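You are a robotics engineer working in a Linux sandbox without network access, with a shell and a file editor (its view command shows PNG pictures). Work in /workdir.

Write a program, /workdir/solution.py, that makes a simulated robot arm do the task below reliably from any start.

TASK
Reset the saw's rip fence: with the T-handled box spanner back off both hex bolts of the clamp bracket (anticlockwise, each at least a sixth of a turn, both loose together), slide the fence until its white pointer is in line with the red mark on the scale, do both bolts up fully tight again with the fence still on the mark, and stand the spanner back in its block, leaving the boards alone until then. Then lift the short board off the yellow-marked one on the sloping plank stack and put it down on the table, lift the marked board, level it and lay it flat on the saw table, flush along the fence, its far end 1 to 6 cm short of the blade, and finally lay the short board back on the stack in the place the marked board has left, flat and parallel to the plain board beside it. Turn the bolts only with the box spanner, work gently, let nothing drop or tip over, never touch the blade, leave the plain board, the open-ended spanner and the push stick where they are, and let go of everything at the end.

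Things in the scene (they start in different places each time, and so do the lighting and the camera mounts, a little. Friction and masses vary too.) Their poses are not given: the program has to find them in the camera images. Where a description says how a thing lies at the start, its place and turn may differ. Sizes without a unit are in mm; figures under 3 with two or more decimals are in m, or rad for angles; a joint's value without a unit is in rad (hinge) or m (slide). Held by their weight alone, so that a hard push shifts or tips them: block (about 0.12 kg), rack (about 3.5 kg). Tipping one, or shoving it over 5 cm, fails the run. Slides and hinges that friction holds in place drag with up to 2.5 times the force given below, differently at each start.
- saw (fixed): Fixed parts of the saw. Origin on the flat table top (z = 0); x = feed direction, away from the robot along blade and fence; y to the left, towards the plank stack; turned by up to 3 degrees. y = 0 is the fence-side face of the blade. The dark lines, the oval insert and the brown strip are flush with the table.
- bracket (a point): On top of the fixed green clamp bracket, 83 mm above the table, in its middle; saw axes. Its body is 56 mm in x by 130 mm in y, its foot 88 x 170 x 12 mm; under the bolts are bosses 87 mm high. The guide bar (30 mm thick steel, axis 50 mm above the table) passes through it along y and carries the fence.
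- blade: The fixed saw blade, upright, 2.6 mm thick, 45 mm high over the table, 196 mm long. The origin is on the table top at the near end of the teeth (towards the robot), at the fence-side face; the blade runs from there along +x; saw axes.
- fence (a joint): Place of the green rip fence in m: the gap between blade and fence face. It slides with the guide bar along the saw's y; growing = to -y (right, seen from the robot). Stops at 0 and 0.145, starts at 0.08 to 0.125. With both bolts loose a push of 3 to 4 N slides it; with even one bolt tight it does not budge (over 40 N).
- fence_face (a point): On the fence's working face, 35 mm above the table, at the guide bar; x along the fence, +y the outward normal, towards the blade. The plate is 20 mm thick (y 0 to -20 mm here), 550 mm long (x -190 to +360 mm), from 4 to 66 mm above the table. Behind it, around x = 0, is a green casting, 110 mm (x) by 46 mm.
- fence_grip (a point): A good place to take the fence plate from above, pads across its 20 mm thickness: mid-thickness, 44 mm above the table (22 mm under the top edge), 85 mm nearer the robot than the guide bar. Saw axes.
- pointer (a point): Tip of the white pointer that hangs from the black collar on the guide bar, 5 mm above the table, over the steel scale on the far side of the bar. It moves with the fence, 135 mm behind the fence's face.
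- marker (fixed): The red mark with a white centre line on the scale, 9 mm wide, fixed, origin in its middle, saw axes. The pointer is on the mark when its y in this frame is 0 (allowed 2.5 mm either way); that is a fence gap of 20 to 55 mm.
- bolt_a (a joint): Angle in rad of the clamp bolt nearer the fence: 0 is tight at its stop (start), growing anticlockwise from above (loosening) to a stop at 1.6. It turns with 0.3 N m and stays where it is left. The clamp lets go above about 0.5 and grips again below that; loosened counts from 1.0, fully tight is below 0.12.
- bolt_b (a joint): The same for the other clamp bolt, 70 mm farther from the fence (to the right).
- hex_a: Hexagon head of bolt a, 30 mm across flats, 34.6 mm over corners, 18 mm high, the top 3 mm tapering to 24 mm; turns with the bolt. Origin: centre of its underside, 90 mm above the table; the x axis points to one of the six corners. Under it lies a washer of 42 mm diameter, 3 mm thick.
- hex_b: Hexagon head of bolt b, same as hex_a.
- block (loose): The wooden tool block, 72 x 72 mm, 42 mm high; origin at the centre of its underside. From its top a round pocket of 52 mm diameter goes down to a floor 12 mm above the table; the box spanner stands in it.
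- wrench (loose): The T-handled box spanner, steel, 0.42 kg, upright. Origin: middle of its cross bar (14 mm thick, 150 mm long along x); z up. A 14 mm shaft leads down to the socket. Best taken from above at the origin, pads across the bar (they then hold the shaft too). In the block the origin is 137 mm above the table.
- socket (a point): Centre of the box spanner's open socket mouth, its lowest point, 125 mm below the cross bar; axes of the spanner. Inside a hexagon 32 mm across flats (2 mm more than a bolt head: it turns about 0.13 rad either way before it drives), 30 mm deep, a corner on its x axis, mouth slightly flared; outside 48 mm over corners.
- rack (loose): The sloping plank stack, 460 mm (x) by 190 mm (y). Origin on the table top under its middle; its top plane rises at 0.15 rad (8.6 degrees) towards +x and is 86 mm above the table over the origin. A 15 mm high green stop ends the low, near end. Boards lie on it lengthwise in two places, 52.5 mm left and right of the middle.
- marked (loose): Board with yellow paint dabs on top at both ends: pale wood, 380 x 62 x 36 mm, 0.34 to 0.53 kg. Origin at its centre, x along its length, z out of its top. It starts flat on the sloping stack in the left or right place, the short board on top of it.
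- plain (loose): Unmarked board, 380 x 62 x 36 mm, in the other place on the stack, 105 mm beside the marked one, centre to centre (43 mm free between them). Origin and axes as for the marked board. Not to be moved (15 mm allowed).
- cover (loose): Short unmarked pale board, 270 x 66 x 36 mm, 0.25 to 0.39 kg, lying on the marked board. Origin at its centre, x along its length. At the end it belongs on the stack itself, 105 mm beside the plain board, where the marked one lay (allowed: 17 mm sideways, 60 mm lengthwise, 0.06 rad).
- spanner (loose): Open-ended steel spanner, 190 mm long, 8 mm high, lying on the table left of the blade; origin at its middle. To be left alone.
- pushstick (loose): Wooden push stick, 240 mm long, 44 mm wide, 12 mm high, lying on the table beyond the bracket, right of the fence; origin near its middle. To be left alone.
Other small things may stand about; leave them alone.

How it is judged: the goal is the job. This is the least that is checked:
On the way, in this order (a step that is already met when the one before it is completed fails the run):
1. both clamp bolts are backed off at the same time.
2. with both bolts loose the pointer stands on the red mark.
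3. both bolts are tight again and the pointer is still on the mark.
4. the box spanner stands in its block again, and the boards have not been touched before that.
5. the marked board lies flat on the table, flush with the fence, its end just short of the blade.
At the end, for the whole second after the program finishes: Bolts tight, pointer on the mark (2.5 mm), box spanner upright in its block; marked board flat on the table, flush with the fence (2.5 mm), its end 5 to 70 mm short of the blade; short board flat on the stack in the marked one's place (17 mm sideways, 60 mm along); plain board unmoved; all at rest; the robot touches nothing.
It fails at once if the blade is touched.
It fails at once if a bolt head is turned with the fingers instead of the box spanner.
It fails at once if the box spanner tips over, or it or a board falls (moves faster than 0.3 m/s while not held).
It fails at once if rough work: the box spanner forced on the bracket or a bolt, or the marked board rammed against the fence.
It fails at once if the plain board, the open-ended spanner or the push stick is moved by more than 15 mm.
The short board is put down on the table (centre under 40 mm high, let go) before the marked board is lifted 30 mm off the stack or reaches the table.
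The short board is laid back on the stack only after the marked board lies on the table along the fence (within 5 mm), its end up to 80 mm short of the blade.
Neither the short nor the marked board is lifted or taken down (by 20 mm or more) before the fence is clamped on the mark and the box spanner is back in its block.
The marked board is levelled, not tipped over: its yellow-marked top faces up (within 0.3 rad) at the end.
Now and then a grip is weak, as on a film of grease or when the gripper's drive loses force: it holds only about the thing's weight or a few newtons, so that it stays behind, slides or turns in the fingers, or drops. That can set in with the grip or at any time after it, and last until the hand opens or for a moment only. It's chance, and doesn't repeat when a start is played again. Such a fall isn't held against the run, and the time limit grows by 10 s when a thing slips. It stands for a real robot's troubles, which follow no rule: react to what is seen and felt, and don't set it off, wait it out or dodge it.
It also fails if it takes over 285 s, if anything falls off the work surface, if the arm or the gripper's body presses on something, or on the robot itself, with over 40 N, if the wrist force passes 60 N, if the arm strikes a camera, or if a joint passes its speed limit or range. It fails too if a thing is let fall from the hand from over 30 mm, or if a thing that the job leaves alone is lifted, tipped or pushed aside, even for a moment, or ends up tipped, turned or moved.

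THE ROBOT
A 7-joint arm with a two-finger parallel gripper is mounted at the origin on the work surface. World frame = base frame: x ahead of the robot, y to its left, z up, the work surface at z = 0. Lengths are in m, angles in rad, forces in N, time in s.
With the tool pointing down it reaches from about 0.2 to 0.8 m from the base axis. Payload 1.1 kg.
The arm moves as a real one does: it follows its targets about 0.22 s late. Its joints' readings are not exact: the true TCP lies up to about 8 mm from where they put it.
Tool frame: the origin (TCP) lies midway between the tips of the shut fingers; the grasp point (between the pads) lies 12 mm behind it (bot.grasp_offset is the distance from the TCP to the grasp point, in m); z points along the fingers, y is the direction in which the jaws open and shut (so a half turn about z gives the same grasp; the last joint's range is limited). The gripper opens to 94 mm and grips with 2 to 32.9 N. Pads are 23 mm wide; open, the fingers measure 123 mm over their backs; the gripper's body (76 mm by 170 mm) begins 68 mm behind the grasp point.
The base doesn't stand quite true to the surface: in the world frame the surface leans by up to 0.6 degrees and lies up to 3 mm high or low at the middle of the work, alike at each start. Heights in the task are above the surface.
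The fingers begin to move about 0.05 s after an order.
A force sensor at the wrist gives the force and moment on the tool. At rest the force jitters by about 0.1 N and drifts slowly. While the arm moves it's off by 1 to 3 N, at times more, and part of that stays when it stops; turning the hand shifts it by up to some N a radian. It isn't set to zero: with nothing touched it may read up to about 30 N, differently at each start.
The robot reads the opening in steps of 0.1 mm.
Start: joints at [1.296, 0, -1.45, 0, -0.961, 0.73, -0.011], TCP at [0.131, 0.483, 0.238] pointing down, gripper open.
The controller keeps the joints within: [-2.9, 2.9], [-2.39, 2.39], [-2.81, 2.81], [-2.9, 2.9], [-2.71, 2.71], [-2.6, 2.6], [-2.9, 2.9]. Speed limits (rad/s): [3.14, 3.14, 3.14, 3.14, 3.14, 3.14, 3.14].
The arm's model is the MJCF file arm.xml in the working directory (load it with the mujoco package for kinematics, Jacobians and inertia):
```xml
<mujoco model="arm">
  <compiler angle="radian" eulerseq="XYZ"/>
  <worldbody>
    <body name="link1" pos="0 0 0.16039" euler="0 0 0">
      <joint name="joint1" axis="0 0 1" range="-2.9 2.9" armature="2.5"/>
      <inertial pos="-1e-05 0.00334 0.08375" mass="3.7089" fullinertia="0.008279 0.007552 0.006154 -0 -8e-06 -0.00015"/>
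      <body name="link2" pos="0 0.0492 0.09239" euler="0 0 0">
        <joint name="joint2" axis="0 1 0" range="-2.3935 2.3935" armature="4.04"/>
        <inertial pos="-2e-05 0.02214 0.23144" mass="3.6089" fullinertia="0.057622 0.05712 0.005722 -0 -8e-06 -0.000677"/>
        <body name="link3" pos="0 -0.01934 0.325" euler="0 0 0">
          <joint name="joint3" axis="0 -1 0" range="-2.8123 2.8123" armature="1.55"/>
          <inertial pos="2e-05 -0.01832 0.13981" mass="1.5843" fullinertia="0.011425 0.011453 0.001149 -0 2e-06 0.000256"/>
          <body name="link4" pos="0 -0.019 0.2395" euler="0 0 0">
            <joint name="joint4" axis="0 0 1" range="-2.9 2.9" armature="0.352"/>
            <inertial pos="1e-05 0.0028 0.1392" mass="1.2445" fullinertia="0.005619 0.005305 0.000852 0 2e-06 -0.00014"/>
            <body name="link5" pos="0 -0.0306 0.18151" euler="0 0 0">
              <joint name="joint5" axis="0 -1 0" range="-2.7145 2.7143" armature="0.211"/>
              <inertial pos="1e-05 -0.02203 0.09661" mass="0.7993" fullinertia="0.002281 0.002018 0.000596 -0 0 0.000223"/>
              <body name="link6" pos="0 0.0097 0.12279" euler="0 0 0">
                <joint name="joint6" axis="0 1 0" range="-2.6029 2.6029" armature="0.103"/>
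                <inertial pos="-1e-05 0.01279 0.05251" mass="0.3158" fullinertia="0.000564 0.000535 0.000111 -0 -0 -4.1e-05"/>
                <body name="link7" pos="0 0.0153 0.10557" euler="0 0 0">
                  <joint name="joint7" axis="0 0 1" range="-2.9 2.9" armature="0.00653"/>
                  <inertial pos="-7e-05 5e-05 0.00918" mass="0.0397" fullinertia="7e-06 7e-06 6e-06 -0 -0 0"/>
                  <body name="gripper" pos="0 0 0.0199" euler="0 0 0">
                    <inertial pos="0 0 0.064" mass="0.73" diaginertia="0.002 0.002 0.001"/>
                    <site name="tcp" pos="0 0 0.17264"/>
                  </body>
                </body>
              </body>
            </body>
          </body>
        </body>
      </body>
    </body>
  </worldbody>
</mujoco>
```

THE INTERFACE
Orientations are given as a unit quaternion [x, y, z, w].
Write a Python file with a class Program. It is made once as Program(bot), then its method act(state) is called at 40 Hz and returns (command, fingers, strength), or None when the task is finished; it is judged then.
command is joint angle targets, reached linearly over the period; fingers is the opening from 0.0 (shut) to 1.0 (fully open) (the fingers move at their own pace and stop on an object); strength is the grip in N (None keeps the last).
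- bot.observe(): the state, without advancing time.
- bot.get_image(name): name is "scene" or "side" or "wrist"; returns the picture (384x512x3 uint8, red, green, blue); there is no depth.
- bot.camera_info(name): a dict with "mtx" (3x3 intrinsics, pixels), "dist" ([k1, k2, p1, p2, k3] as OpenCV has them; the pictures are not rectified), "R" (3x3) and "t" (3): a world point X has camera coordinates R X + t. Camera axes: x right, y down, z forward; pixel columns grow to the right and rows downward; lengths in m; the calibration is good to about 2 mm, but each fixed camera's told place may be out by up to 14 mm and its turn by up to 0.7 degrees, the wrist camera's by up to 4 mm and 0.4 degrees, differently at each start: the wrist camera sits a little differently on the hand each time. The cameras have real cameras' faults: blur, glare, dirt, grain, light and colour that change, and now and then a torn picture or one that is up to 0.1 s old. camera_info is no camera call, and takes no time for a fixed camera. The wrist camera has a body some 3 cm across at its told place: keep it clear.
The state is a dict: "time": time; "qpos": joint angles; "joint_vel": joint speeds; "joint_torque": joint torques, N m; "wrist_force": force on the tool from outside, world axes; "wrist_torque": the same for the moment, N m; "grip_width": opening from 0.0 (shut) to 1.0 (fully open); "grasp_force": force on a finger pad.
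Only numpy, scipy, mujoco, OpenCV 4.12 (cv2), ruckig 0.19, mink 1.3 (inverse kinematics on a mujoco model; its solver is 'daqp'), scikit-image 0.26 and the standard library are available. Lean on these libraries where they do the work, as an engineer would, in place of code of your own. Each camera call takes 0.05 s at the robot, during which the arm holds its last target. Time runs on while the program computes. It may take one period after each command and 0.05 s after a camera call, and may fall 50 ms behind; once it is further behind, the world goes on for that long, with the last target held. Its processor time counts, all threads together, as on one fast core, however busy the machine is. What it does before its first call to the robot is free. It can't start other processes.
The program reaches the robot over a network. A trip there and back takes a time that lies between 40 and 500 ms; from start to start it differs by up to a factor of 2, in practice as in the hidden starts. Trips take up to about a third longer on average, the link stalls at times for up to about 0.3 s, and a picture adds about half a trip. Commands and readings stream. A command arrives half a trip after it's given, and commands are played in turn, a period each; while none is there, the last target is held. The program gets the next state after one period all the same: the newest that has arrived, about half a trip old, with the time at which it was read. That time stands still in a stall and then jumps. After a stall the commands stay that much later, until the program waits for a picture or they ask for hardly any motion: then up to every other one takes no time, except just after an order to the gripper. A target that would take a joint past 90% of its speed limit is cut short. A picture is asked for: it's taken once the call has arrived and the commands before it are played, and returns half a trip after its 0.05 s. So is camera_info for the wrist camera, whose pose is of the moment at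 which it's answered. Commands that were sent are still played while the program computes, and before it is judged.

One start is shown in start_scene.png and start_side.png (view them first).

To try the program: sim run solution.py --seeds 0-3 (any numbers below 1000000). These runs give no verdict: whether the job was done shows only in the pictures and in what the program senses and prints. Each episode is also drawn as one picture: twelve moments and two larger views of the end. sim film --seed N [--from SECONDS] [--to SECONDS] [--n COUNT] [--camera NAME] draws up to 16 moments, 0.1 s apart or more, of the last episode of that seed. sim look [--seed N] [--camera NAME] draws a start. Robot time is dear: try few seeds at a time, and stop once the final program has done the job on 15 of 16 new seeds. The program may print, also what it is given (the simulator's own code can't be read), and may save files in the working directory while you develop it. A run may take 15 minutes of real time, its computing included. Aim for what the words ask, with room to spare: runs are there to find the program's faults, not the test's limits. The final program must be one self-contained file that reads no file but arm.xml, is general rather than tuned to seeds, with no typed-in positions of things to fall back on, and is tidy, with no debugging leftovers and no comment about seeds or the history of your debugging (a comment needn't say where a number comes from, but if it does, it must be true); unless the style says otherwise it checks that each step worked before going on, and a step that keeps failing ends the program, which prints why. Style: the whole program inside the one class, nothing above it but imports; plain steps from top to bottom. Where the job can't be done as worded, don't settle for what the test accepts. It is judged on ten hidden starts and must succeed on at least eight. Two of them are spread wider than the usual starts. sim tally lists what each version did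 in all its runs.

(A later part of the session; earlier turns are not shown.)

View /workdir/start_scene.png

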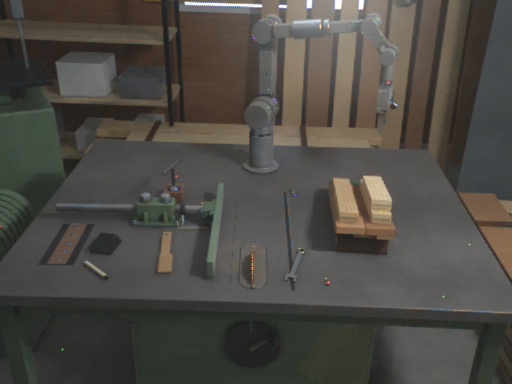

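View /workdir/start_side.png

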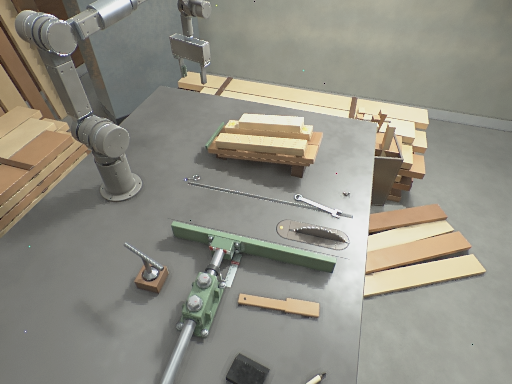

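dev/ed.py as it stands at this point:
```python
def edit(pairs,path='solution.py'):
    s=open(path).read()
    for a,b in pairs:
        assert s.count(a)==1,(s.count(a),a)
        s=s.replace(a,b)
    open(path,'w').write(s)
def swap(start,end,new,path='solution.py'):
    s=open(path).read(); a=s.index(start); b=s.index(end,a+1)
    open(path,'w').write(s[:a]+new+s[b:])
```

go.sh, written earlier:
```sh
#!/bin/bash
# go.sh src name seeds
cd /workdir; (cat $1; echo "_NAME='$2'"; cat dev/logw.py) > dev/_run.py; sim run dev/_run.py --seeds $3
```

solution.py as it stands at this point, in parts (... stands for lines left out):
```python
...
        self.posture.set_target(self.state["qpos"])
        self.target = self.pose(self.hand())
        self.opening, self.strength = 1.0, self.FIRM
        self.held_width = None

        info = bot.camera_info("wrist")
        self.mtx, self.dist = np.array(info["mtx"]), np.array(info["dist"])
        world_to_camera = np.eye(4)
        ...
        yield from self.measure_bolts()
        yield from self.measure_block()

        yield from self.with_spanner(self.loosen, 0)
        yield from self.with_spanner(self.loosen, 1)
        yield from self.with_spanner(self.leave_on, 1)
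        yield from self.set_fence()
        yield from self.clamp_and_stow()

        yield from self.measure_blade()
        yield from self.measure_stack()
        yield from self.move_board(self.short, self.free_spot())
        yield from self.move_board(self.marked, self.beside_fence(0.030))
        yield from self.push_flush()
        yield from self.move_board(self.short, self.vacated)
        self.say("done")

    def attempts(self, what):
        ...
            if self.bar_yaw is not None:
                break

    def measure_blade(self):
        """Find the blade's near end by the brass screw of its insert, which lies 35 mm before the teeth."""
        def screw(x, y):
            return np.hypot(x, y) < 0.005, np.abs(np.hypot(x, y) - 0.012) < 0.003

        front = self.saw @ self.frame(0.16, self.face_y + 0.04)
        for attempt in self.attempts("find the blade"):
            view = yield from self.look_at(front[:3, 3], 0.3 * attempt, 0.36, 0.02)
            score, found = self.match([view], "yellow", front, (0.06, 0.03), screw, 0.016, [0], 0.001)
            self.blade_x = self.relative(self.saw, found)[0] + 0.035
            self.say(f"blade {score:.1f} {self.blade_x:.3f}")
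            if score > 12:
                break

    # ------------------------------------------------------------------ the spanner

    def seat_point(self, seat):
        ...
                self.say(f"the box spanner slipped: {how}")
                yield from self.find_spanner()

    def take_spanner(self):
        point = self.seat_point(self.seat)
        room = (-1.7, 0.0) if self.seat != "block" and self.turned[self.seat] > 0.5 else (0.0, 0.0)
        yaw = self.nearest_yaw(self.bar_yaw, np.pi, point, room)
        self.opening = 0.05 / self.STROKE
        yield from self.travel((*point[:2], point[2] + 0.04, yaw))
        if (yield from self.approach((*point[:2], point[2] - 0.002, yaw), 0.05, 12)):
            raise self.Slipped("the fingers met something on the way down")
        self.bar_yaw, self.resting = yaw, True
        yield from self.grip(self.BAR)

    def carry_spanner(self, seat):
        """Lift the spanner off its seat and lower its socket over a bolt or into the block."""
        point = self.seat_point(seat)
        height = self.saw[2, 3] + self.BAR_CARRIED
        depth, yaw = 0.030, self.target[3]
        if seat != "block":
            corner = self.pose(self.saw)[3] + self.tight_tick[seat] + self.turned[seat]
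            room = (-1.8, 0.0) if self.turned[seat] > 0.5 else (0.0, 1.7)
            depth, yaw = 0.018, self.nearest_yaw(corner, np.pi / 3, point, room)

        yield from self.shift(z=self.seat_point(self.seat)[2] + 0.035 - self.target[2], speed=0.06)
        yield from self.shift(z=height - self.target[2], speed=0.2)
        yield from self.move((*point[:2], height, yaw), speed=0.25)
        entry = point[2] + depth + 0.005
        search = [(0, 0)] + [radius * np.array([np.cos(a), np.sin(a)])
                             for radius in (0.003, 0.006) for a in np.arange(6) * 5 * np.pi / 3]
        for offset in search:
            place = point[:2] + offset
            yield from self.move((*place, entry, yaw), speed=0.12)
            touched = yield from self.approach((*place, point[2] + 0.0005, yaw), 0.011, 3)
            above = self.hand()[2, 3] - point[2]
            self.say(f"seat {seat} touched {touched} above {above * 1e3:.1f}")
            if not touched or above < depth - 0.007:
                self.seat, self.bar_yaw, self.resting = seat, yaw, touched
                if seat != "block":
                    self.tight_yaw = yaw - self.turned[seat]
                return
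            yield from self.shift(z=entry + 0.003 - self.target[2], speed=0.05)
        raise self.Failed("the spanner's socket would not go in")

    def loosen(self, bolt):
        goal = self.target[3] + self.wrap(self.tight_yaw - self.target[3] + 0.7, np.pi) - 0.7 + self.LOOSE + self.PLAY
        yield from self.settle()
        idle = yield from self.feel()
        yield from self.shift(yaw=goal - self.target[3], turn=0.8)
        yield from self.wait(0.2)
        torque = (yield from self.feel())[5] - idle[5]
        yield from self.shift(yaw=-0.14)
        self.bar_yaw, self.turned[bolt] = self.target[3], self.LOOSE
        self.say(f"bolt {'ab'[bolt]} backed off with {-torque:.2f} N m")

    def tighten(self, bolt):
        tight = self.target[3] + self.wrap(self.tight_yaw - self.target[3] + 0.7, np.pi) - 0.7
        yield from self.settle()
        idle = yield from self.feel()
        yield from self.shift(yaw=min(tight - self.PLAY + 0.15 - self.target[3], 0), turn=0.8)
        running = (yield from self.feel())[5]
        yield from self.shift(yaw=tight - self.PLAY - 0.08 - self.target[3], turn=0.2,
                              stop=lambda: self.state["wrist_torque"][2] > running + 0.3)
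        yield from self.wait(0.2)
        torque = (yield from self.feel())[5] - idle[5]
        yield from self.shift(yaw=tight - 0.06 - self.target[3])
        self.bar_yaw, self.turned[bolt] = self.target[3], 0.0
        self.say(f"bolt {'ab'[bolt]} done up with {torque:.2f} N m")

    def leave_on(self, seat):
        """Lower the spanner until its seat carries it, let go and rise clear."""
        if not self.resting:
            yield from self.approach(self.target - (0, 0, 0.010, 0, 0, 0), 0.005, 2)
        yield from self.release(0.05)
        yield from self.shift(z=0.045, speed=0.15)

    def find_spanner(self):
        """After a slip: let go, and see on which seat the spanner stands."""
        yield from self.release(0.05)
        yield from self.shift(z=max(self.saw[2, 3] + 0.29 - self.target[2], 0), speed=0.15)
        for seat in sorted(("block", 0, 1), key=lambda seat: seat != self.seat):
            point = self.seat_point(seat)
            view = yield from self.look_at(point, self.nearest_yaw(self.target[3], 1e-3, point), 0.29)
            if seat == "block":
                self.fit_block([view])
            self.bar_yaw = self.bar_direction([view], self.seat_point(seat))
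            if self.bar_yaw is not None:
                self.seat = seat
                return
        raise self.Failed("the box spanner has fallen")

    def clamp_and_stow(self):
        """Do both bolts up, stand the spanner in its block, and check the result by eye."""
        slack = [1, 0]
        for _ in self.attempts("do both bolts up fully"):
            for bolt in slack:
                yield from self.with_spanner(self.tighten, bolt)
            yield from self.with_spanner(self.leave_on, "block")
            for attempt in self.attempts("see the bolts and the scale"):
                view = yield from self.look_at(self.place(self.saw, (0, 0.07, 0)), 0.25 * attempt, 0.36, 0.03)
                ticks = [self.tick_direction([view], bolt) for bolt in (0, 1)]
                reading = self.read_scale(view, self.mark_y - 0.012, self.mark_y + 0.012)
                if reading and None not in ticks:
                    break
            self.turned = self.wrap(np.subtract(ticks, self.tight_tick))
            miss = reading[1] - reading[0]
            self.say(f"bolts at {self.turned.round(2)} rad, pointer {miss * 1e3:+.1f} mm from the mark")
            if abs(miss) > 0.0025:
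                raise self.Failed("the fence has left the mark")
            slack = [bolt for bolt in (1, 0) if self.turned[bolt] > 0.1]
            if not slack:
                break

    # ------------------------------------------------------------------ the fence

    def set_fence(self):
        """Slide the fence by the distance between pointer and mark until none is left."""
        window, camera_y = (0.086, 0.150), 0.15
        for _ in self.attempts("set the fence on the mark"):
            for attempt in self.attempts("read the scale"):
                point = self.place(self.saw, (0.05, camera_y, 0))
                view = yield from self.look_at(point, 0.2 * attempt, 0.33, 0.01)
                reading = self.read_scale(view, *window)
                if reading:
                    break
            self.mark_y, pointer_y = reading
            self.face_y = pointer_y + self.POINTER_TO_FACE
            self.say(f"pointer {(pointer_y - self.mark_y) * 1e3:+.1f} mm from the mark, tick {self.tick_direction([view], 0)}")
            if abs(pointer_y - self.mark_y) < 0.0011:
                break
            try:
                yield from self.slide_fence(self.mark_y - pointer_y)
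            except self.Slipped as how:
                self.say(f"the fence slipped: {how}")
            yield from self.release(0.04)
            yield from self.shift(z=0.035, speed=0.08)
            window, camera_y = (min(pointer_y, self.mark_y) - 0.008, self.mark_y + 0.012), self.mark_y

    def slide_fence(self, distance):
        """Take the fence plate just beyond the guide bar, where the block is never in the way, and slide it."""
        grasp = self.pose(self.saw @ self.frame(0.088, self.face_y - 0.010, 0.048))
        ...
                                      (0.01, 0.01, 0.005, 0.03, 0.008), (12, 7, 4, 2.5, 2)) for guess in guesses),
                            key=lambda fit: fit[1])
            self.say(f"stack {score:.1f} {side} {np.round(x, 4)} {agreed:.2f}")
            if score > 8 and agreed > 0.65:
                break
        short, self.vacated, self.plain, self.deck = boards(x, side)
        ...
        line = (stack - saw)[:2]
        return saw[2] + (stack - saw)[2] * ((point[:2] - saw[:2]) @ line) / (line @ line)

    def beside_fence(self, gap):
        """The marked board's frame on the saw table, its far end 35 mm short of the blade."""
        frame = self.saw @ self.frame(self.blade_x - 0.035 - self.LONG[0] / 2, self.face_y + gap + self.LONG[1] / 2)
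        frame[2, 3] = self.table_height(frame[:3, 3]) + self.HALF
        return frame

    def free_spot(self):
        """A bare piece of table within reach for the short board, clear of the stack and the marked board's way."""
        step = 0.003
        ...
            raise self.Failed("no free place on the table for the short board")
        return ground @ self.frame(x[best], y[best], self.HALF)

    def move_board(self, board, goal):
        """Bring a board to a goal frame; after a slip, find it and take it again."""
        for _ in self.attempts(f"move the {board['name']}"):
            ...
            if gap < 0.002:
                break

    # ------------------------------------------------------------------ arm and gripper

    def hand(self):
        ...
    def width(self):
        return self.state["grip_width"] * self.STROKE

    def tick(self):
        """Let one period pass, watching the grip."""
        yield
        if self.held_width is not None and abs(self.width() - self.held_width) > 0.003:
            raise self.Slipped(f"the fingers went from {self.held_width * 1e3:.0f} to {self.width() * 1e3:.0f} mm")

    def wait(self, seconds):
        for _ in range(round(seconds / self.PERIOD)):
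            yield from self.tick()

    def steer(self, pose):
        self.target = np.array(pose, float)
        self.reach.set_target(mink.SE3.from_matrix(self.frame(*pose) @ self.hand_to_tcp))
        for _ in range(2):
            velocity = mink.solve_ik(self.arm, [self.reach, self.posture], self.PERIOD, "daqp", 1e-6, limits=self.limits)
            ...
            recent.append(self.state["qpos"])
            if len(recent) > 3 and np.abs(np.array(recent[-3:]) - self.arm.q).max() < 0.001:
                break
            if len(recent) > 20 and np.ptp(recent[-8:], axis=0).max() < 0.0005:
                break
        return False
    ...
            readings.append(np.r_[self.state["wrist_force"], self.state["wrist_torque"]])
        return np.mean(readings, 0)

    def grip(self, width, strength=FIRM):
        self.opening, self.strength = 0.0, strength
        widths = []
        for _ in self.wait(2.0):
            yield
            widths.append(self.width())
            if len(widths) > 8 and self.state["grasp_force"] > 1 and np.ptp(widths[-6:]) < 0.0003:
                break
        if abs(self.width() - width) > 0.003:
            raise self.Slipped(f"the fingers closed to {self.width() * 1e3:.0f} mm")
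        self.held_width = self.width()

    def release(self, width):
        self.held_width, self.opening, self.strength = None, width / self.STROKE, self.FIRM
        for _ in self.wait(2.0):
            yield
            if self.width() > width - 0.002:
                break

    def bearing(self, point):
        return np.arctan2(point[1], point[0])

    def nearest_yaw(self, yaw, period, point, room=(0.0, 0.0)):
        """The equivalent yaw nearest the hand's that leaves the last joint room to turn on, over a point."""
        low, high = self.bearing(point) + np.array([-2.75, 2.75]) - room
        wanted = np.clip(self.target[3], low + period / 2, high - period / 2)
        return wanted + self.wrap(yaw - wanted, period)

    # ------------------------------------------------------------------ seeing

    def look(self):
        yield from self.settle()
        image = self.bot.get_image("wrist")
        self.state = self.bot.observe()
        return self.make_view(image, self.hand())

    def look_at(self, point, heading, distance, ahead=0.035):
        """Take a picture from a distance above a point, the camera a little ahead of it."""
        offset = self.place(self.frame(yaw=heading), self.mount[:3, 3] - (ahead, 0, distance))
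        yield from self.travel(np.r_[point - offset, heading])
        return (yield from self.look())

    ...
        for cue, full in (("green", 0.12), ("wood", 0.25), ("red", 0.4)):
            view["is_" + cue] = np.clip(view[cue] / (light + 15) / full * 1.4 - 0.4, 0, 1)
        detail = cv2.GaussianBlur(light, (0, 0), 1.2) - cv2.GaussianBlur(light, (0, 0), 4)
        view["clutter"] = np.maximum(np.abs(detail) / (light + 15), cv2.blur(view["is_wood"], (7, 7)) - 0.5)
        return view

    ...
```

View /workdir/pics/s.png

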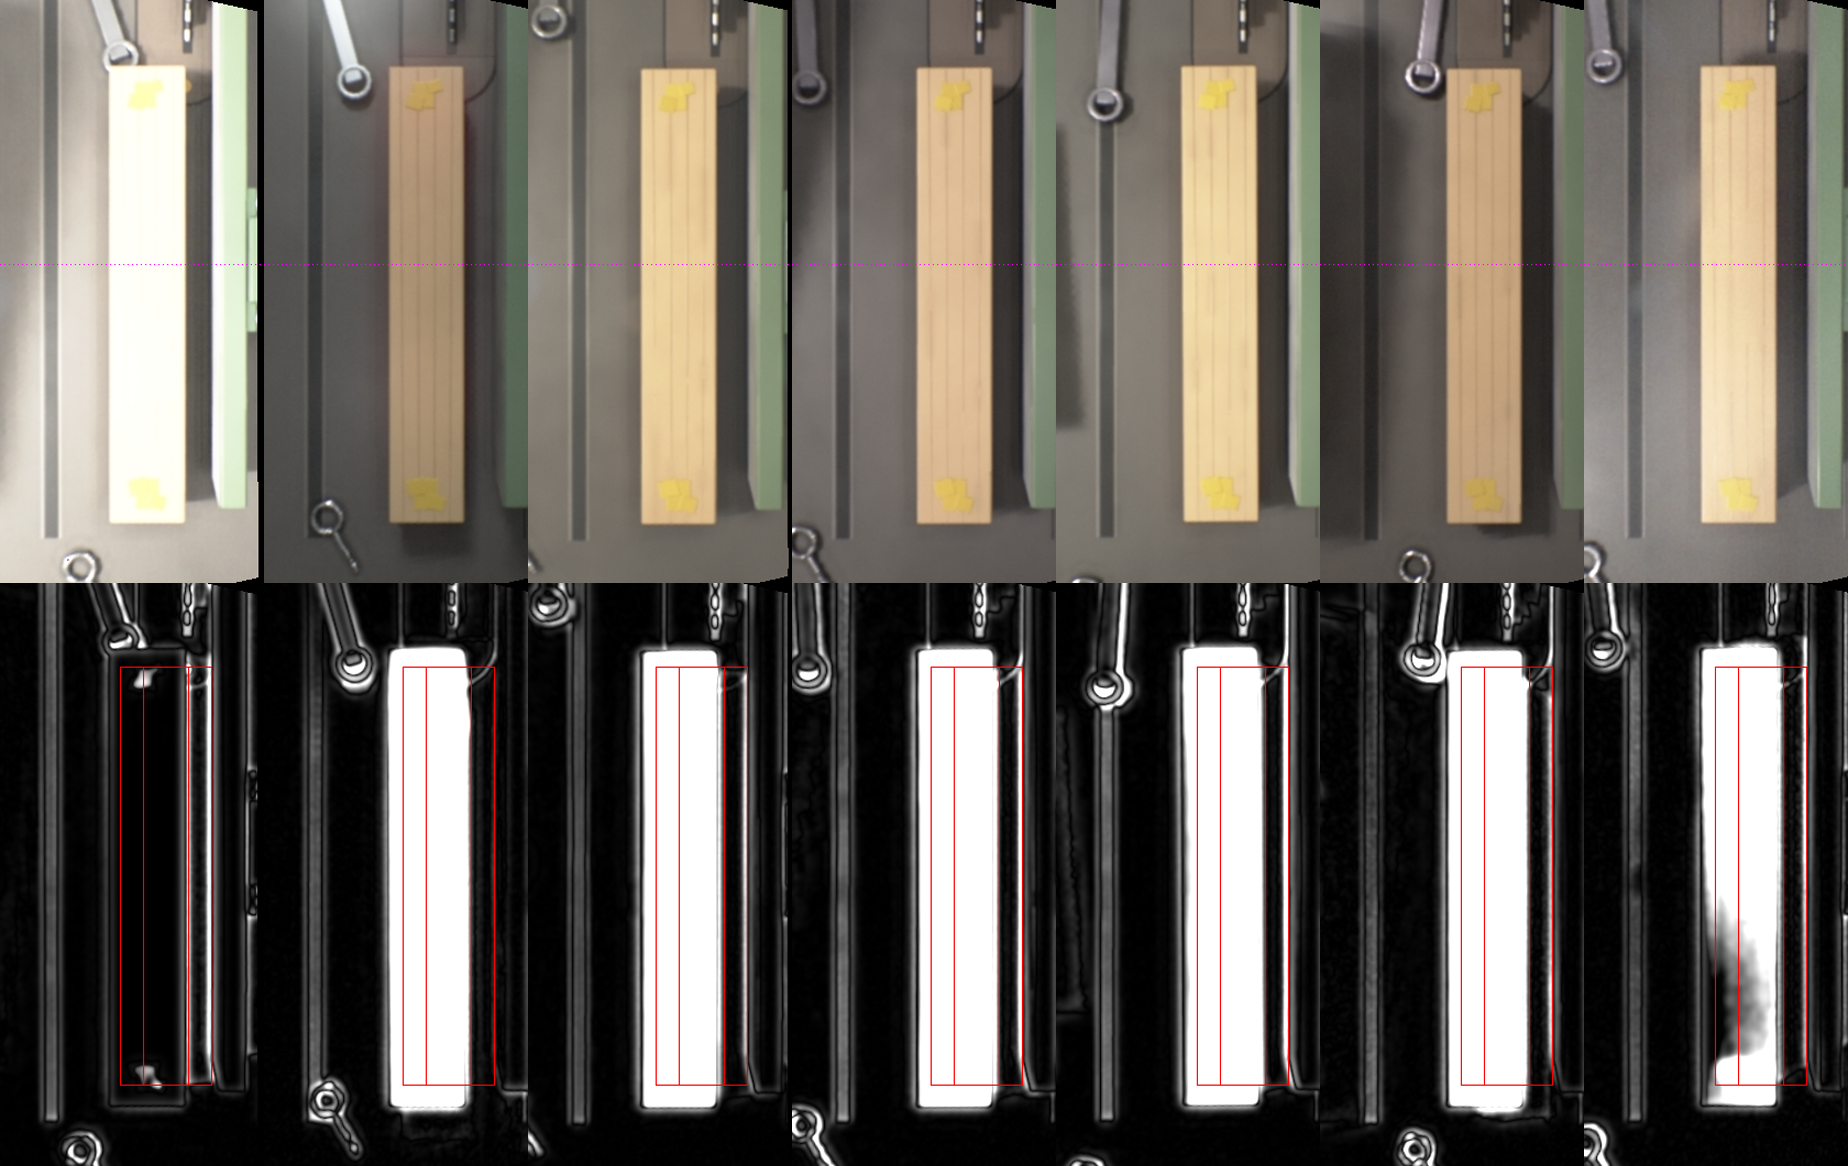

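```bash
cd /workdir; python - <<'E'
import sys; sys.path.insert(0,'dev')
from ed import *
edit([
("        self.held_width = None\n\n        info","        self.held_width, self.weak, self.in_the_air = None, False, False\n\n        info"),
('''        yield from self.with_spanner(self.loosen, 0)
        yield from self.with_spanner(self.loosen, 1)
        yield from self.with_spanner(self.leave_on, 1)
        yield from self.set_fence()
''','''        view = yield from self.unclamp()
        yield from self.set_fence(view)
'''),
('''        yield from self.measure_blade()
        yield from self.measure_stack()
        yield from self.move_board(self.short, self.free_spot())
        yield from self.move_board(self.marked, self.beside_fence(0.030))
        yield from self.push_flush()
        yield from self.move_board(self.short, self.vacated)
''','''        view = yield from self.measure_blade()
        yield from self.measure_stack()
        yield from self.move_board(self.short, self.free_spot(), (0.02, 0.01, 0.06))
        yield from self.move_board(self.marked, self.spot_by_fence(view), (0.009, 0.015, 0.06))
        yield from self.push_flush()
        yield from self.move_board(self.short, self.vacated, (0.03, 0.008, 0.03))
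'''),
])
swap("    def measure_blade(","    # ------------------------------------------------------------------ the spanner",'''    def measure_blade(self):
        """Find the blade's near end by the brass screw of its insert, which lies 35 mm before the teeth."""
        def screw(x, y):
            return np.hypot(x, y) < 0.005, np.abs(np.hypot(x, y) - 0.012) < 0.003

        lane = self.saw @ self.frame(0, self.face_y + 0.05)
        for attempt in self.attempts("find the blade"):
            view = yield from self.look_at(self.place(lane, (0.02 * attempt, 0, 0)), -1.57 + 0.1 * attempt, 0.42, 0.02)
            score, found = self.match([view], "yellow", lane @ self.frame(0.16), (0.06, 0.035), screw, 0.016, [0], 0.001)
            self.blade_x = self.relative(self.saw, found)[0] + 0.035
            self.say(f"blade {score:.1f} {self.blade_x:.3f}")
            if score > 12:
                return view

''')
swap("    def take_spanner(","    def find_spanner(",'''    def take_spanner(self):
        point = self.seat_point(self.seat)
        yaw = self.nearest_yaw(self.bar_yaw, np.pi, point, self.room_to_turn(self.seat))
        self.opening = 0.05 / self.STROKE
        yield from self.travel((*point[:2], point[2] + 0.04, yaw))
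        if (yield from self.approach((*point[:2], point[2] - 0.002, yaw), 0.04, 10)):
            raise self.Slipped("the fingers met something on the way down")
        if self.seat != "block":
            self.tight_yaw += yaw - self.bar_yaw
        self.bar_yaw, self.resting = yaw, True
        yield from self.grip(self.BAR)

    def room_to_turn(self, seat):
        """How far the hand may yet have to turn either way on a seat."""
        return (0, 0) if seat == "block" else (-self.turned[seat] - 0.35, 1.55 - self.turned[seat])

    def carry_spanner(self, seat):
        """Lift the spanner off its seat and lower its socket over a bolt or into the block."""
        point = self.seat_point(seat)
        height = self.saw[2, 3] + self.BAR_CARRIED
        if seat == "block":
            depth, yaw = 0.030, self.nearest_yaw(self.target[3], 1e-3, point)
        else:
            corner = self.pose(self.saw)[3] + self.tight_tick[seat] + self.turned[seat]
            depth, yaw = 0.018, self.nearest_yaw(corner, np.pi / 3, point, self.room_to_turn(seat))

        yield from self.lift(height)
        yield from self.move((*point[:2], height, yaw), speed=0.3)
        entry = point[2] + depth + 0.006
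        search = [(0, 0)] + [radius * np.array([np.cos(angle), np.sin(angle)])
                             for radius in (0.003, 0.006) for angle in np.radians((0, 180, 60, 240, 120, 300))]
        for offset in search:
            place = point[:2] + offset
            yield from self.move((*place, entry, yaw), speed=0.15)
            touched = yield from self.approach((*place, point[2] + 0.0005, yaw), 0.012, 3)
            above = self.hand()[2, 3] - point[2]
            self.say(f"seat {seat} touched {touched} above {above * 1e3:.1f}")
            if not touched or above < depth - 0.006:
                break
            entry = max(entry, point[2] + above + 0.006)
            yield from self.shift(z=entry - self.target[2], speed=0.05)
        else:
            raise self.Failed("the spanner's socket would not go in")
        self.seat, self.bar_yaw, self.resting, self.in_the_air = seat, yaw, touched, False
        if seat != "block":
            self.tight_yaw = yaw - self.turned[seat]

    def loosen(self, bolt):
        yield from self.shift(yaw=self.tight_yaw + self.LOOSE + self.PLAY - self.target[3], turn=0.8)
        torque = yield from self.ease_off(-0.14)
        if torque < 0.12 and self.turned[bolt] < 1.0:
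            raise self.Failed(f"the spanner does not drive bolt {'ab'[bolt]}")
        self.turned[bolt] = self.LOOSE
        self.say(f"bolt {'ab'[bolt]} backed off with {torque:.2f} N m")

    def tighten(self, bolt):
        """Turn briskly to just before the stop, then slowly against it."""
        stop_yaw = self.tight_yaw - self.PLAY
        yield from self.shift(yaw=min(stop_yaw + 0.15 - self.target[3], 0), turn=0.8)
        yield from self.settle()
        running = (yield from self.feel(0.1))[5]
        yield from self.shift(yaw=stop_yaw - 0.07 - self.target[3], turn=0.2,
                              stop=lambda: self.state["wrist_torque"][2] > running + 0.3)
        torque = yield from self.ease_off(self.tight_yaw - 0.06 - self.target[3])
        self.turned[bolt] = 0.0
        self.say(f"bolt {'ab'[bolt]} done up with {torque:.2f} N m")

    def ease_off(self, angle):
        """Turn back into the socket's play; gives the torque that this took off the bolt."""
        yield from self.settle()
        loaded = (yield from self.feel(0.1))[5]
        yield from self.shift(yaw=angle)
        yield from self.settle()
        self.bar_yaw = self.target[3]
        return abs((yield from self.feel(0.1))[5] - loaded)

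    def leave_on(self, seat):
        """Lower the spanner until its seat carries it, let go and rise clear."""
        if not self.resting:
            yield from self.approach(self.target - (0, 0, 0.008, 0, 0, 0), 0.005, 2)
        yield from self.release(0.05)
        yield from self.shift(z=0.045, speed=0.1)

''')
swap("    def find_spanner(","    # ------------------------------------------------------------------ the fence",'''    def find_spanner(self):
        """After a slip: let go, and see on which seat the spanner stands and how it is turned."""
        if self.held_width is not None and not self.resting:
            yield from self.put_back(self.seat_point(self.seat)[2] - 0.002)
        yield from self.release(0.05)
        yield from self.shift(z=0.04, speed=0.1)
        seats = sorted(("block", 0, 1), key=lambda seat: np.linalg.norm((self.seat_point(seat) - self.target[:3])[:2]))
        for seat in seats * 2:
            point = self.seat_point(seat)
            heading = self.nearest_yaw(self.target[3] + 1.2, np.pi, point)
            view = yield from self.look_at(point, heading, 0.26, 0.02)
            if seat == "block":
                self.fit_block([view])
            yaw = self.bar_direction([view], self.seat_point(seat))
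            if yaw is None:
                continue
            if seat != "block":
                if seat != self.seat:
                    corner = self.pose(self.saw)[3] + self.tight_tick[seat] + self.turned[seat]
                    self.tight_yaw = yaw + self.wrap(corner - yaw, np.pi / 3) - self.turned[seat]
                self.turned[seat] = 0.7 + self.wrap(yaw - self.tight_yaw - 0.7, np.pi)
                yaw = self.tight_yaw + self.turned[seat]
            self.seat, self.bar_yaw = seat, yaw
            return
        raise self.Failed("the box spanner has fallen and stands neither in its block nor on a bolt")

    def unclamp(self):
        """Back both bolts off and leave the spanner standing on bolt b; gives a picture of the scale."""
        for _ in self.attempts("back both bolts off"):
            yield from self.with_spanner(self.loosen, 0)
            yield from self.with_spanner(self.loosen, 1)
            yield from self.with_spanner(self.leave_on, 1)
            for attempt in self.attempts("see bolt a"):
                view = yield from self.look_at_scale(0.15, attempt)
                tick = self.tick_direction([view], 0)
                if tick is not None:
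                    break
            self.turned[0] = self.wrap(tick - self.tight_tick[0])
            self.say(f"bolt a stands at {self.turned[0]:.2f} rad")
            if self.turned[0] > 1.1:
                return view

    def clamp_and_stow(self):
        """Do both bolts up, stand the spanner in its block, and check all that by eye."""
        slack = [1, 0]
        for _ in self.attempts("do both bolts up fully"):
            for bolt in slack:
                yield from self.with_spanner(self.tighten, bolt)
            yield from self.with_spanner(self.leave_on, "block")
            for attempt in self.attempts("see both bolts, and the pointer on the mark"):
                view = yield from self.look_at(self.place(self.saw, (0, 0.07, 0)), 0.25 * attempt, 0.36, 0.03)
                ticks = [self.tick_direction([view], bolt) for bolt in (0, 1)]
                reading = self.read_scale(view, self.mark_y - 0.012, self.mark_y + 0.012)
                if reading and abs(reading[1] - reading[0]) < 0.0025 and None not in ticks:
                    break
            self.turned = self.wrap(np.subtract(ticks, self.tight_tick))
            self.say(f"bolts at {self.turned.round(2)} rad, pointer {(reading[1] - reading[0]) * 1e3:+.1f} mm from the mark")
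            slack = [bolt for bolt in (1, 0) if self.turned[bolt] > 0.09]
            if not slack:
                break

''')
swap("    def set_fence(","    def slide_fence(",'''    def look_at_scale(self, y, attempt):
        return (yield from self.look_at(self.place(self.saw, (0.05, y, 0)), -0.15 * attempt, 0.33, 0.01))

    def set_fence(self, view):
        """Slide the fence by the distance between pointer and mark until none is left."""
        window, camera_y = (0.086, 0.150), 0.15
        for _ in self.attempts("set the fence on the mark"):
            for attempt in self.attempts("read the scale"):
                reading = self.read_scale(view, *window)
                if reading:
                    break
                view = yield from self.look_at_scale(camera_y, attempt + 1)
            self.mark_y, pointer_y = reading
            self.face_y = pointer_y + self.POINTER_TO_FACE
            self.say(f"pointer {(pointer_y - self.mark_y) * 1e3:+.1f} mm from the mark")
            if abs(pointer_y - self.mark_y) < 0.0013:
                break
            try:
                yield from self.slide_fence(self.mark_y - pointer_y)
            except self.Slipped as how:
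                self.say(f"the fence slipped: {how}")
            yield from self.release(0.04)
            yield from self.shift(z=0.035, speed=0.08)
            window, camera_y = (min(pointer_y, self.mark_y) - 0.005, self.mark_y + 0.012), self.mark_y
            view = yield from self.look_at_scale(camera_y, 0)

''')
swap("    def beside_fence(","    def free_spot(",'''    def by_fence(self, short, gap, yaw=0.0):
        """The marked board's frame on the saw table, its far end short of the blade, its middle a gap from the fence."""
        frame = self.saw @ self.frame(self.blade_x - short - self.LONG[0] / 2, self.face_y + gap + self.LONG[1] / 2, 0, yaw)
        frame[2, 3] = self.table_height(frame[:3, 3]) + self.HALF
        return frame

    def spot_by_fence(self, view):
        """Where to set the marked board down: a finger's room from the fence, turned away from things that lie near."""
        xs, ys = np.arange(-0.198, 0.199, 0.002), np.arange(0.016, 0.039, 0.002)

        def cost(choice):
            short, yaw = choice
            under = self.plan(view, "clutter", self.by_fence(short, 0.023, yaw) @ self.frame(z=-0.014), xs, ys)
            return np.nansum(np.maximum(under - 0.04, 0)) + 5 * abs(yaw) + 20 * abs(short - 0.036)

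        short, yaw = min(itertools.product((0.028, 0.036, 0.046), (0.0, -0.04, -0.08, 0.04)), key=cost)
        self.say(f"by fence {short} {yaw} {cost((short, yaw)):.2f} {cost((0.036, 0)):.2f}")
        return self.by_fence(short, 0.023, yaw)

''')
swap("    def move_board(","    # ------------------------------------------------------------------ arm and",'''    def move_board(self, board, goal, allowed):
        """Bring a board to a goal frame, within what is allowed in x, y and yaw; after a slip, take it again."""
        for _ in self.attempts(f"move the {board['name']}"):
            if not board["seen"]:
                yield from self.locate(board)
            off = self.relative(goal, board["at"])
            if np.all(np.abs(off[[0, 1, 3]]) < allowed) and abs(off[2]) < 0.008:
                self.say(f"the {board['name']} is in place: {off[:4].round(4)}")
                return
            board["seen"] = False
            try:
                yield from self.take_board(board)
                yield from self.carry_board(board, goal)
            except self.Slipped as how:
                self.say(f"the {board['name']} slipped: {how}")
                yield from self.put_back(board["at"][2, 3] + self.BOARD_GRIP)
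            yield from self.release(board["size"][1] + 0.009)
            yield from self.shift(z=0.03, speed=0.03)

    def take_board(self, board):
        grasp = board["at"] @ self.frame(z=self.BOARD_GRIP)
        gap = self.relative(self.saw, grasp)[1] - board["size"][1] / 2 - self.face_y
        self.opening = (board["size"][1] + np.clip(2 * (gap - 0.017), 0.006, 0.022)) / self.STROKE
        yield from self.travel(self.pose(grasp @ self.frame(z=0.05)), self.deck[2, 3] + 0.14)
        if (yield from self.approach(self.pose(grasp), 0.04, 10)):
            raise self.Slipped("the fingers met something on the way down")
        yield from self.grip(board["size"][1])

    def carry_board(self, board, goal):
        """Lift the board over the plain one, carry it across at the stack's slope, level it and set it down by feel."""
        height = max(self.deck[2, 3] + 0.080, self.target[2] + 0.03)
        grasp = self.pose(goal @ self.frame(z=self.BOARD_GRIP))
        yield from self.lift(height, check=lambda: self.check_board_in_hand(board))
        yield from self.move((*grasp[:2], height, grasp[3], -self.SLOPE), speed=0.3)
        board["at"] = goal
        yield from self.move(grasp + (0, 0, 0.028, 0, 0, 0), speed=0.15)
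        touched = yield from self.approach(grasp + (0, 0, 0.006, 0, 0, 0), 0.014, 4)
        touched = touched or (yield from self.approach(grasp - (0, 0, 0.010, 0, 0, 0), 0.006, 4))
        self.say(f"down {touched} {(self.hand()[2, 3] - grasp[2]) * 1e3:.1f}")

    def check_board_in_hand(self, board):
        view = yield from self.look()
        held = view["hand"] @ self.frame(z=-self.BOARD_GRIP)

        def outlines(x):
            return self.board_outlines(held @ self.frame(z=x[0], pitch=x[1], y=x[2], yaw=x[3]), board["size"])

        (sunk, pitch, *_), agreed = max((self.fit([view], outlines, (start, 0, 0, 0), (0.005, 0.1, 0.001, 0.005), (7, 4, 2.5))
                                         for start in (0.002, -0.008, -0.018)), key=lambda fit: fit[1])
        self.say(f"in hand {sunk:.4f} {pitch:.3f} {agreed:.2f}")
        if agreed > 0.8 and (sunk < -0.005 or abs(pitch) > 0.07):
            raise self.Slipped("it has slid in the fingers")

    def locate(self, board):
        """Look at a board where it is thought to lie; if it isn't there, search around where the hand last was."""
        def refine(views, frame, spread):
            x, agreed = self.fit(views, lambda x: self.board_outlines(frame @ self.frame(*x), board["size"]),
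                                 np.zeros(len(spread)), spread, (12, 7, 4, 2.5, 2))
            self.say(f"locate {x.round(4)} {agreed:.2f}")
            return agreed, frame @ self.frame(*x)

        def is_another(frame):
            others = [self.plain] + [other["at"] for other in (self.short, self.marked) if other is not board]
            return any(np.all(np.abs(self.relative(other, frame)[:3]) < (0.15, 0.04, 0.02)) for other in others)

        def outline(x, y):
            beyond = np.array([np.abs(x) - board["size"][0] / 2, np.abs(y) - board["size"][1] / 2])
            return (np.abs(beyond.max(0)) < 0.003) * np.where(beyond.argmax(0), 1, 3), np.abs(beyond.max(0) + 0.012) < 0.004

        under_hand = self.frame(*self.target[:2], self.table_height(self.target), self.pose(self.deck)[3])
        top, yaw = self.place(board["at"], (0, 0, self.HALF)), self.pose(board["at"])[3]
        view = yield from self.look_at(top, self.nearest_yaw(yaw + np.pi / 2, np.pi, top), 0.36, 0.02)
        agreed, frame = refine([view], board["at"], (0.01, 0.005, 0.002, 0.03))
        for attempt in self.attempts(f"find the {board['name']}"):
            if agreed > 0.7 and not is_another(frame):
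                board["at"], board["seen"] = frame, True
                return
            views = []
            for side in (-1, 1):
                heading = side * (1.57 - 0.2 * attempt)
                views.append((yield from self.look_at(under_hand[:3, 3], heading, 0.55, 0.08)))
            planes = [under_hand] + [self.deck @ self.frame(z=layer * 2 * self.HALF) for layer in (0, 1)]
            guesses = [self.match(views, "edge", plane @ self.frame(z=2 * self.HALF), (0.15, 0.2), outline, 0.2,
                                  np.arange(-0.9, 0.91, 0.03), 0.003)[1] @ self.frame(z=-self.HALF) for plane in planes]
            fits = [refine(views, guess, (0.01, 0.005, 0.008, 0.03, 0.05, 0.03)) for guess in guesses + [board["at"]]]
            agreed, frame = max(fits, key=lambda fit: fit[0] - is_another(fit[1]))

    def push_flush(self):
        """Push the marked board against the fence with the sides of the open fingers, and check the gap by eye."""
        def fence(x):
            return self.saw @ self.frame(0, self.face_y + x[0], 0, x[1])

        def outlines(x):
            plate = [(self.place(fence(x), self.box(0.55, 0.02, *heights) + (0.085, -0.01, 0)), cue, 0)
                     for heights, cue in (((0.066,), "rgb"), ((0.004, 0.066), None))]
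            return plate + self.board_outlines(flush @ self.frame(*x[2:]), self.LONG)

        def hand_at(gap):
            return self.pose(flush @ self.frame(0, self.LONG[1] / 2 + 0.0115 + gap, 0.004, -np.pi / 2))

        along, gap = self.relative(self.by_fence(0, 0), self.marked["at"])[:2]
        flush = self.by_fence(-along, 0)
        for _ in self.attempts("push the marked board flush with the fence"):
            self.opening = 0.8
            yield from self.travel(hand_at(gap + 0.016) + (0, 0, 0.045, 0, 0, 0))
            if (yield from self.approach(hand_at(gap + 0.016), 0.05, 10)):
                raise self.Failed("there is no room beside the marked board")
            if not (yield from self.approach(hand_at(0.005), 0.025, 10)):
                yield from self.approach(hand_at(-0.008), 0.005, 5)
            self.say(f"pushed {(self.relative(self.saw, self.hand())[1] - self.face_y - 0.062) * 1e3:.1f}")
            yield from self.move(hand_at(0.012), speed=0.05)

            for attempt in self.attempts("see the marked board at the fence"):
                top = self.place(flush, (0, -0.02, self.HALF))
                view = yield from self.look_at(top, -1.57 + 0.1 * attempt, 0.36, 0.0)
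                x, agreed = self.fit([view], outlines, np.zeros(6), (0.002, 0.005, 0.008, 0.003, 0.002, 0.01), (8, 4, 2.5, 2))
                if agreed > 0.6:
                    break
            self.marked["at"] = flush @ self.frame(*x[2:])
            along, across, _, yaw = self.relative(fence(x), self.marked["at"])[:4]
            gap = across - self.LONG[1] / 2 + abs(yaw) * self.LONG[0] / 2
            short = self.blade_x - along - self.LONG[0] / 2
            self.say(f"the marked board lies {gap * 1e3:.1f} mm from the fence, {short * 1e3:.0f} mm short of the blade {agreed:.2f}")
            if not 0.01 < short < 0.06:
                raise self.Failed("the marked board's end is not 1 to 6 cm short of the blade")
            if gap < 0.0018:
                break

''')
swap("    def tick(","    def wait(",'''    def tick(self):
        """Let one period pass, watching the grip. A weak grip is borne only while there is nowhere to put the thing."""
        yield
        if self.held_width is None:
            return
        if abs(self.width() - self.held_width) > 0.003:
            self.held_width = None
            raise self.Slipped(f"the fingers went to {self.width() * 1e3:.0f} mm")
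        self.weak |= self.state["grasp_force"] < 0.92 * self.strength
        if self.weak and not self.in_the_air:
            raise self.Slipped("the grip weakened")

''')
swap("    def grip(","    def bearing(",'''    def grip(self, width, strength=FIRM):
        self.opening, self.strength = 0.0, strength
        widths = []
        for _ in self.wait(2.0):
            yield
            widths.append(self.width())
            if len(widths) > 8 and self.state["grasp_force"] > 1 and np.ptp(widths[-6:]) < 0.0003:
                break
        if abs(self.width() - width) > 0.003:
            raise self.Slipped(f"the fingers closed to {self.width() * 1e3:.0f} mm")
        self.held_width, self.weak, self.in_the_air = self.width(), False, False

    def lift(self, height, check=tuple):
        """Lift the thing in the fingers straight up, slowly at first."""
        self.resting = False
        yield from self.shift(z=0.025, speed=0.05)
        yield from self.shift(z=height - self.target[2], speed=0.2)
        yield from check()
        self.in_the_air = True

    def put_back(self, height):
        """Lower what is still in the fingers to where it was taken from."""
        self.in_the_air = True
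        try:
            if self.held_width is not None and self.target[2] > height + 0.03:
                yield from self.shift(z=height + 0.03 - self.target[2], speed=0.2)
            if self.held_width is not None and self.target[2] > height + 0.001:
                yield from self.approach(np.r_[self.target[:2], height, self.target[3:]], 0.015, 4)
        except self.Slipped as how:
            self.say(f"it slid out on the way back: {how}")

    def release(self, width):
        self.held_width, self.opening, self.strength = None, width / self.STROKE, self.FIRM
        yield from self.wait(0.2)
        for _ in self.wait(2.0):
            yield
            if self.width() > width - 0.002:
                break

''')
s=open('solution.py').read().replace('"sure"','"seen"'); open('solution.py','w').write(s)
edit([("if score > 8 and agreed > 0.65:","if score > 8 and agreed > 0.55:"),
('''        view["clutter"] =''','''        slope = np.hypot(*(np.abs(cv2.Sobel(rgb, -1, *order)).max(2) for order in ((1, 0), (0, 1))))
        view["edge"] = np.minimum(slope / (light + 15), 0.5)
        view["clutter"] ='''),
("            if len(recent) > 20 and np.ptp","            if len(recent) > 18 and np.ptp"),
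])
E
dev/go.sh solution.py e 7-14 | grep -v "drawn" > log/e.txt; grep -E "^seed|peaks|tag|slip|slid|STOP|done$|Error|line|by fence|lies|bolts at|spot|survey|stack|in hand" log/e.txt
```

```text
seed 7: ran (177.22 s, 1.72 s of it while the program computed)
  peaks (forces smoothed over 0.04 s; joint_speed as a share of its limit): {'wrist_N': 16.98, 'joint_speed': 0.77}
    tag 7666
      4.8 s  survey 0.62 0.88 0.74
     98.5 s  bolts at [-0.02 -0.02] rad, pointer +0.8 mm from the mark
    107.3 s  stack 44.4 1.0 [ 0.525   0.3859  0.0802 -0.0496  0.0043] 0.98
    107.3 s  spot [ 0.399  0.598 -0.006] clutter 0.024
    114.2 s  in hand 0.0033 0.008 1.00
    125.7 s  by fence 0.036 0.0 0.00 0.00
    135.0 s  in hand 0.0024 0.012 1.00
    157.0 s  the marked board lies -1.1 mm from the fence, 35 mm short of the blade 0.86
    165.6 s  in hand 0.0032 0.011 1.00
    175.9 s  done
seed 8: ran (177.92 s, 1.86 s of it while the program computed)
  peaks (forces smoothed over 0.04 s; joint_speed as a share of its limit): {'wrist_N': 16.23, 'joint_speed': 0.79}
    tag 3109
      4.9 s  survey 0.72 0.83 0.73
     97.0 s  bolts at [ 0.   -0.02] rad, pointer +0.0 mm from the mark
    105.8 s  stack 45.6 -1.0 [0.5325 0.3811 0.082  0.0545 0.008 ] 0.72
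    105.8 s  spot [ 0.332  0.576 -0.004] clutter 0.020
    112.7 s  in hand 0.0024 0.007 1.00
    124.7 s  by fence 0.036 0.0 0.19 0.19
    134.3 s  in hand 0.0026 0.007 1.00
    157.2 s  the marked board lies -0.9 mm from the fence, 36 mm short of the blade 0.83
    165.9 s  in hand 0.0025 0.002 1.00
    176.6 s  done
seed 9: ran (201.92 s, 2.23 s of it while the program computed)
  peaks (forces smoothed over 0.04 s; joint_speed as a share of its limit): {'wrist_N': 16.11, 'joint_speed': 0.77}
    tag 1893
      4.8 s  survey 0.55 0.68 0.66
     97.3 s  bolts at [ 0.1  -0.04] rad, pointer +0.7 mm from the mark
    124.1 s  bolts at [ 0.04 -0.04] rad, pointer +0.8 mm from the mark
    132.4 s  stack 32.0 -1.0 [ 0.4772  0.3487  0.0805 -0.0251  0.0181] 0.87
    132.4 s  spot [ 0.328  0.558 -0.006] clutter 0.012
    139.4 s  in hand 0.0045 0.006 1.00
    151.2 s  by fence 0.046 -0.04 1.20 9.30
    160.9 s  in hand 0.0021 0.002 1.00
    182.4 s  the marked board lies -0.8 mm from the fence, 44 mm short of the blade 0.85
    190.4 s  in hand 0.0029 0.011 1.00
    200.6 s  done
seed 10: ran (126.07 s, 3.07 s of it while the program computed)
  peaks (forces smoothed over 0.04 s; joint_speed as a share of its limit): {'wrist_N': 15.56, 'joint_speed': 0.79}
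    tag 4180
      4.8 s  survey 0.26 0.85 0.79
     97.0 s  bolts at [0.02 0.02] rad, pointer +0.7 mm from the mark
    106.2 s  stack 12.8 -1.0 [ 0.4371  0.4519  0.1014 -0.0206 -0.0119] 0.44
    112.6 s  stack 12.0 -1.0 [ 0.4627  0.4519  0.1069 -0.0186  0.0023] 0.39
    118.6 s  stack 13.1 -1.0 [ 0.4634  0.452   0.109  -0.0184  0.0024] 0.42
    124.4 s  stack 13.7 -1.0 [ 0.4605  0.4319  0.049  -0.0232 -0.0808] 0.42
    124.4 s  STOPPED: could not measure the plank stack
seed 11: ran (175.88 s, 1.69 s of it while the program computed)
  peaks (forces smoothed over 0.04 s; joint_speed as a share of its limit): {'wrist_N': 17.87, 'joint_speed': 0.78}
    tag 9156
      4.7 s  survey 0.88 0.84 0.78
     97.7 s  bolts at [-0.02 -0.02] rad, pointer +0.5 mm from the mark
    106.4 s  stack 50.6 -1.0 [0.523  0.4039 0.0796 0.0689 0.0038] 0.84
    106.4 s  spot [ 0.566  0.198 -0.006] clutter 0.040
    113.1 s  in hand 0.0029 0.008 1.00
    124.3 s  by fence 0.036 0.0 0.00 0.00
    133.6 s  in hand 0.0027 0.008 1.00
    156.1 s  the marked board lies -1.2 mm from the fence, 35 mm short of the blade 0.89
    164.4 s  in hand 0.0023 0.006 0.97
    174.5 s  done
seed 12: ran (186.77 s, 1.48 s of it while the program computed)
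  peaks (forces smoothed over 0.04 s; joint_speed as a share of its limit): {'wrist_N': 18.12, 'joint_speed': 0.8}
    tag 5050
      4.9 s  survey 0.59 0.87 0.74
     98.3 s  bolts at [ 0.02 -0.02] rad, pointer +0.5 mm from the mark
    107.1 s  stack 26.1 -1.0 [0.5234 0.3146 0.0819 0.0176 0.0137] 0.93
    107.1 s  spot [ 0.33   0.517 -0.004] clutter 0.015
    113.9 s  in hand 0.0042 0.010 1.00
    125.7 s  by fence 0.046 0.04 0.80 1.34
    133.5 s  the marked board slipped: the grip weakened
    145.1 s  in hand 0.0023 0.011 1.00
    166.7 s  the marked board lies -1.2 mm from the fence, 48 mm short of the blade 0.86
    175.2 s  in hand 0.0031 0.008 1.00
    185.4 s  done
seed 13: ran (176.27 s, 1.68 s of it while the program computed)
  peaks (forces smoothed over 0.04 s; joint_speed as a share of its limit): {'wrist_N': 16.58, 'joint_speed': 0.75}
    tag 4853
      4.7 s  survey 0.92 0.84 0.77
     97.0 s  bolts at [-0.02  0.02] rad, pointer +0.8 mm from the mark
    105.9 s  stack 45.0 1.0 [ 0.4912  0.415   0.0828 -0.0712  0.0028] 0.61
    105.9 s  spot [ 0.343  0.632 -0.003] clutter 0.014
    112.5 s  in hand 0.0023 0.013 1.00
    124.1 s  by fence 0.036 0.0 0.06 0.06
    133.5 s  in hand 0.0024 0.009 1.00
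    156.0 s  the marked board lies -1.2 mm from the fence, 35 mm short of the blade 0.88
    164.7 s  in hand 0.0031 0.013 1.00
    174.9 s  done
seed 14: ran (175.58 s, 1.51 s of it while the program computed)
  peaks (forces smoothed over 0.04 s; joint_speed as a share of its limit): {'wrist_N': 16.3, 'joint_speed': 0.78}
    tag 5413
      4.8 s  survey 0.70 0.85 0.70
     96.9 s  bolts at [ 0.   -0.02] rad, pointer +0.3 mm from the mark
    105.5 s  stack 36.3 -1.0 [0.4948 0.3877 0.0803 0.0546 0.0189] 0.93
    105.5 s  spot [ 0.315  0.584 -0.006] clutter 0.014
    112.2 s  in hand 0.0042 0.011 1.00
    124.0 s  by fence 0.036 0.0 0.00 0.00
    133.5 s  in hand 0.0023 0.009 1.00
    155.5 s  the marked board lies -0.9 mm from the fence, 35 mm short of the blade 0.87
    163.8 s  in hand 0.0033 0.011 1.00
    174.3 s  done
```

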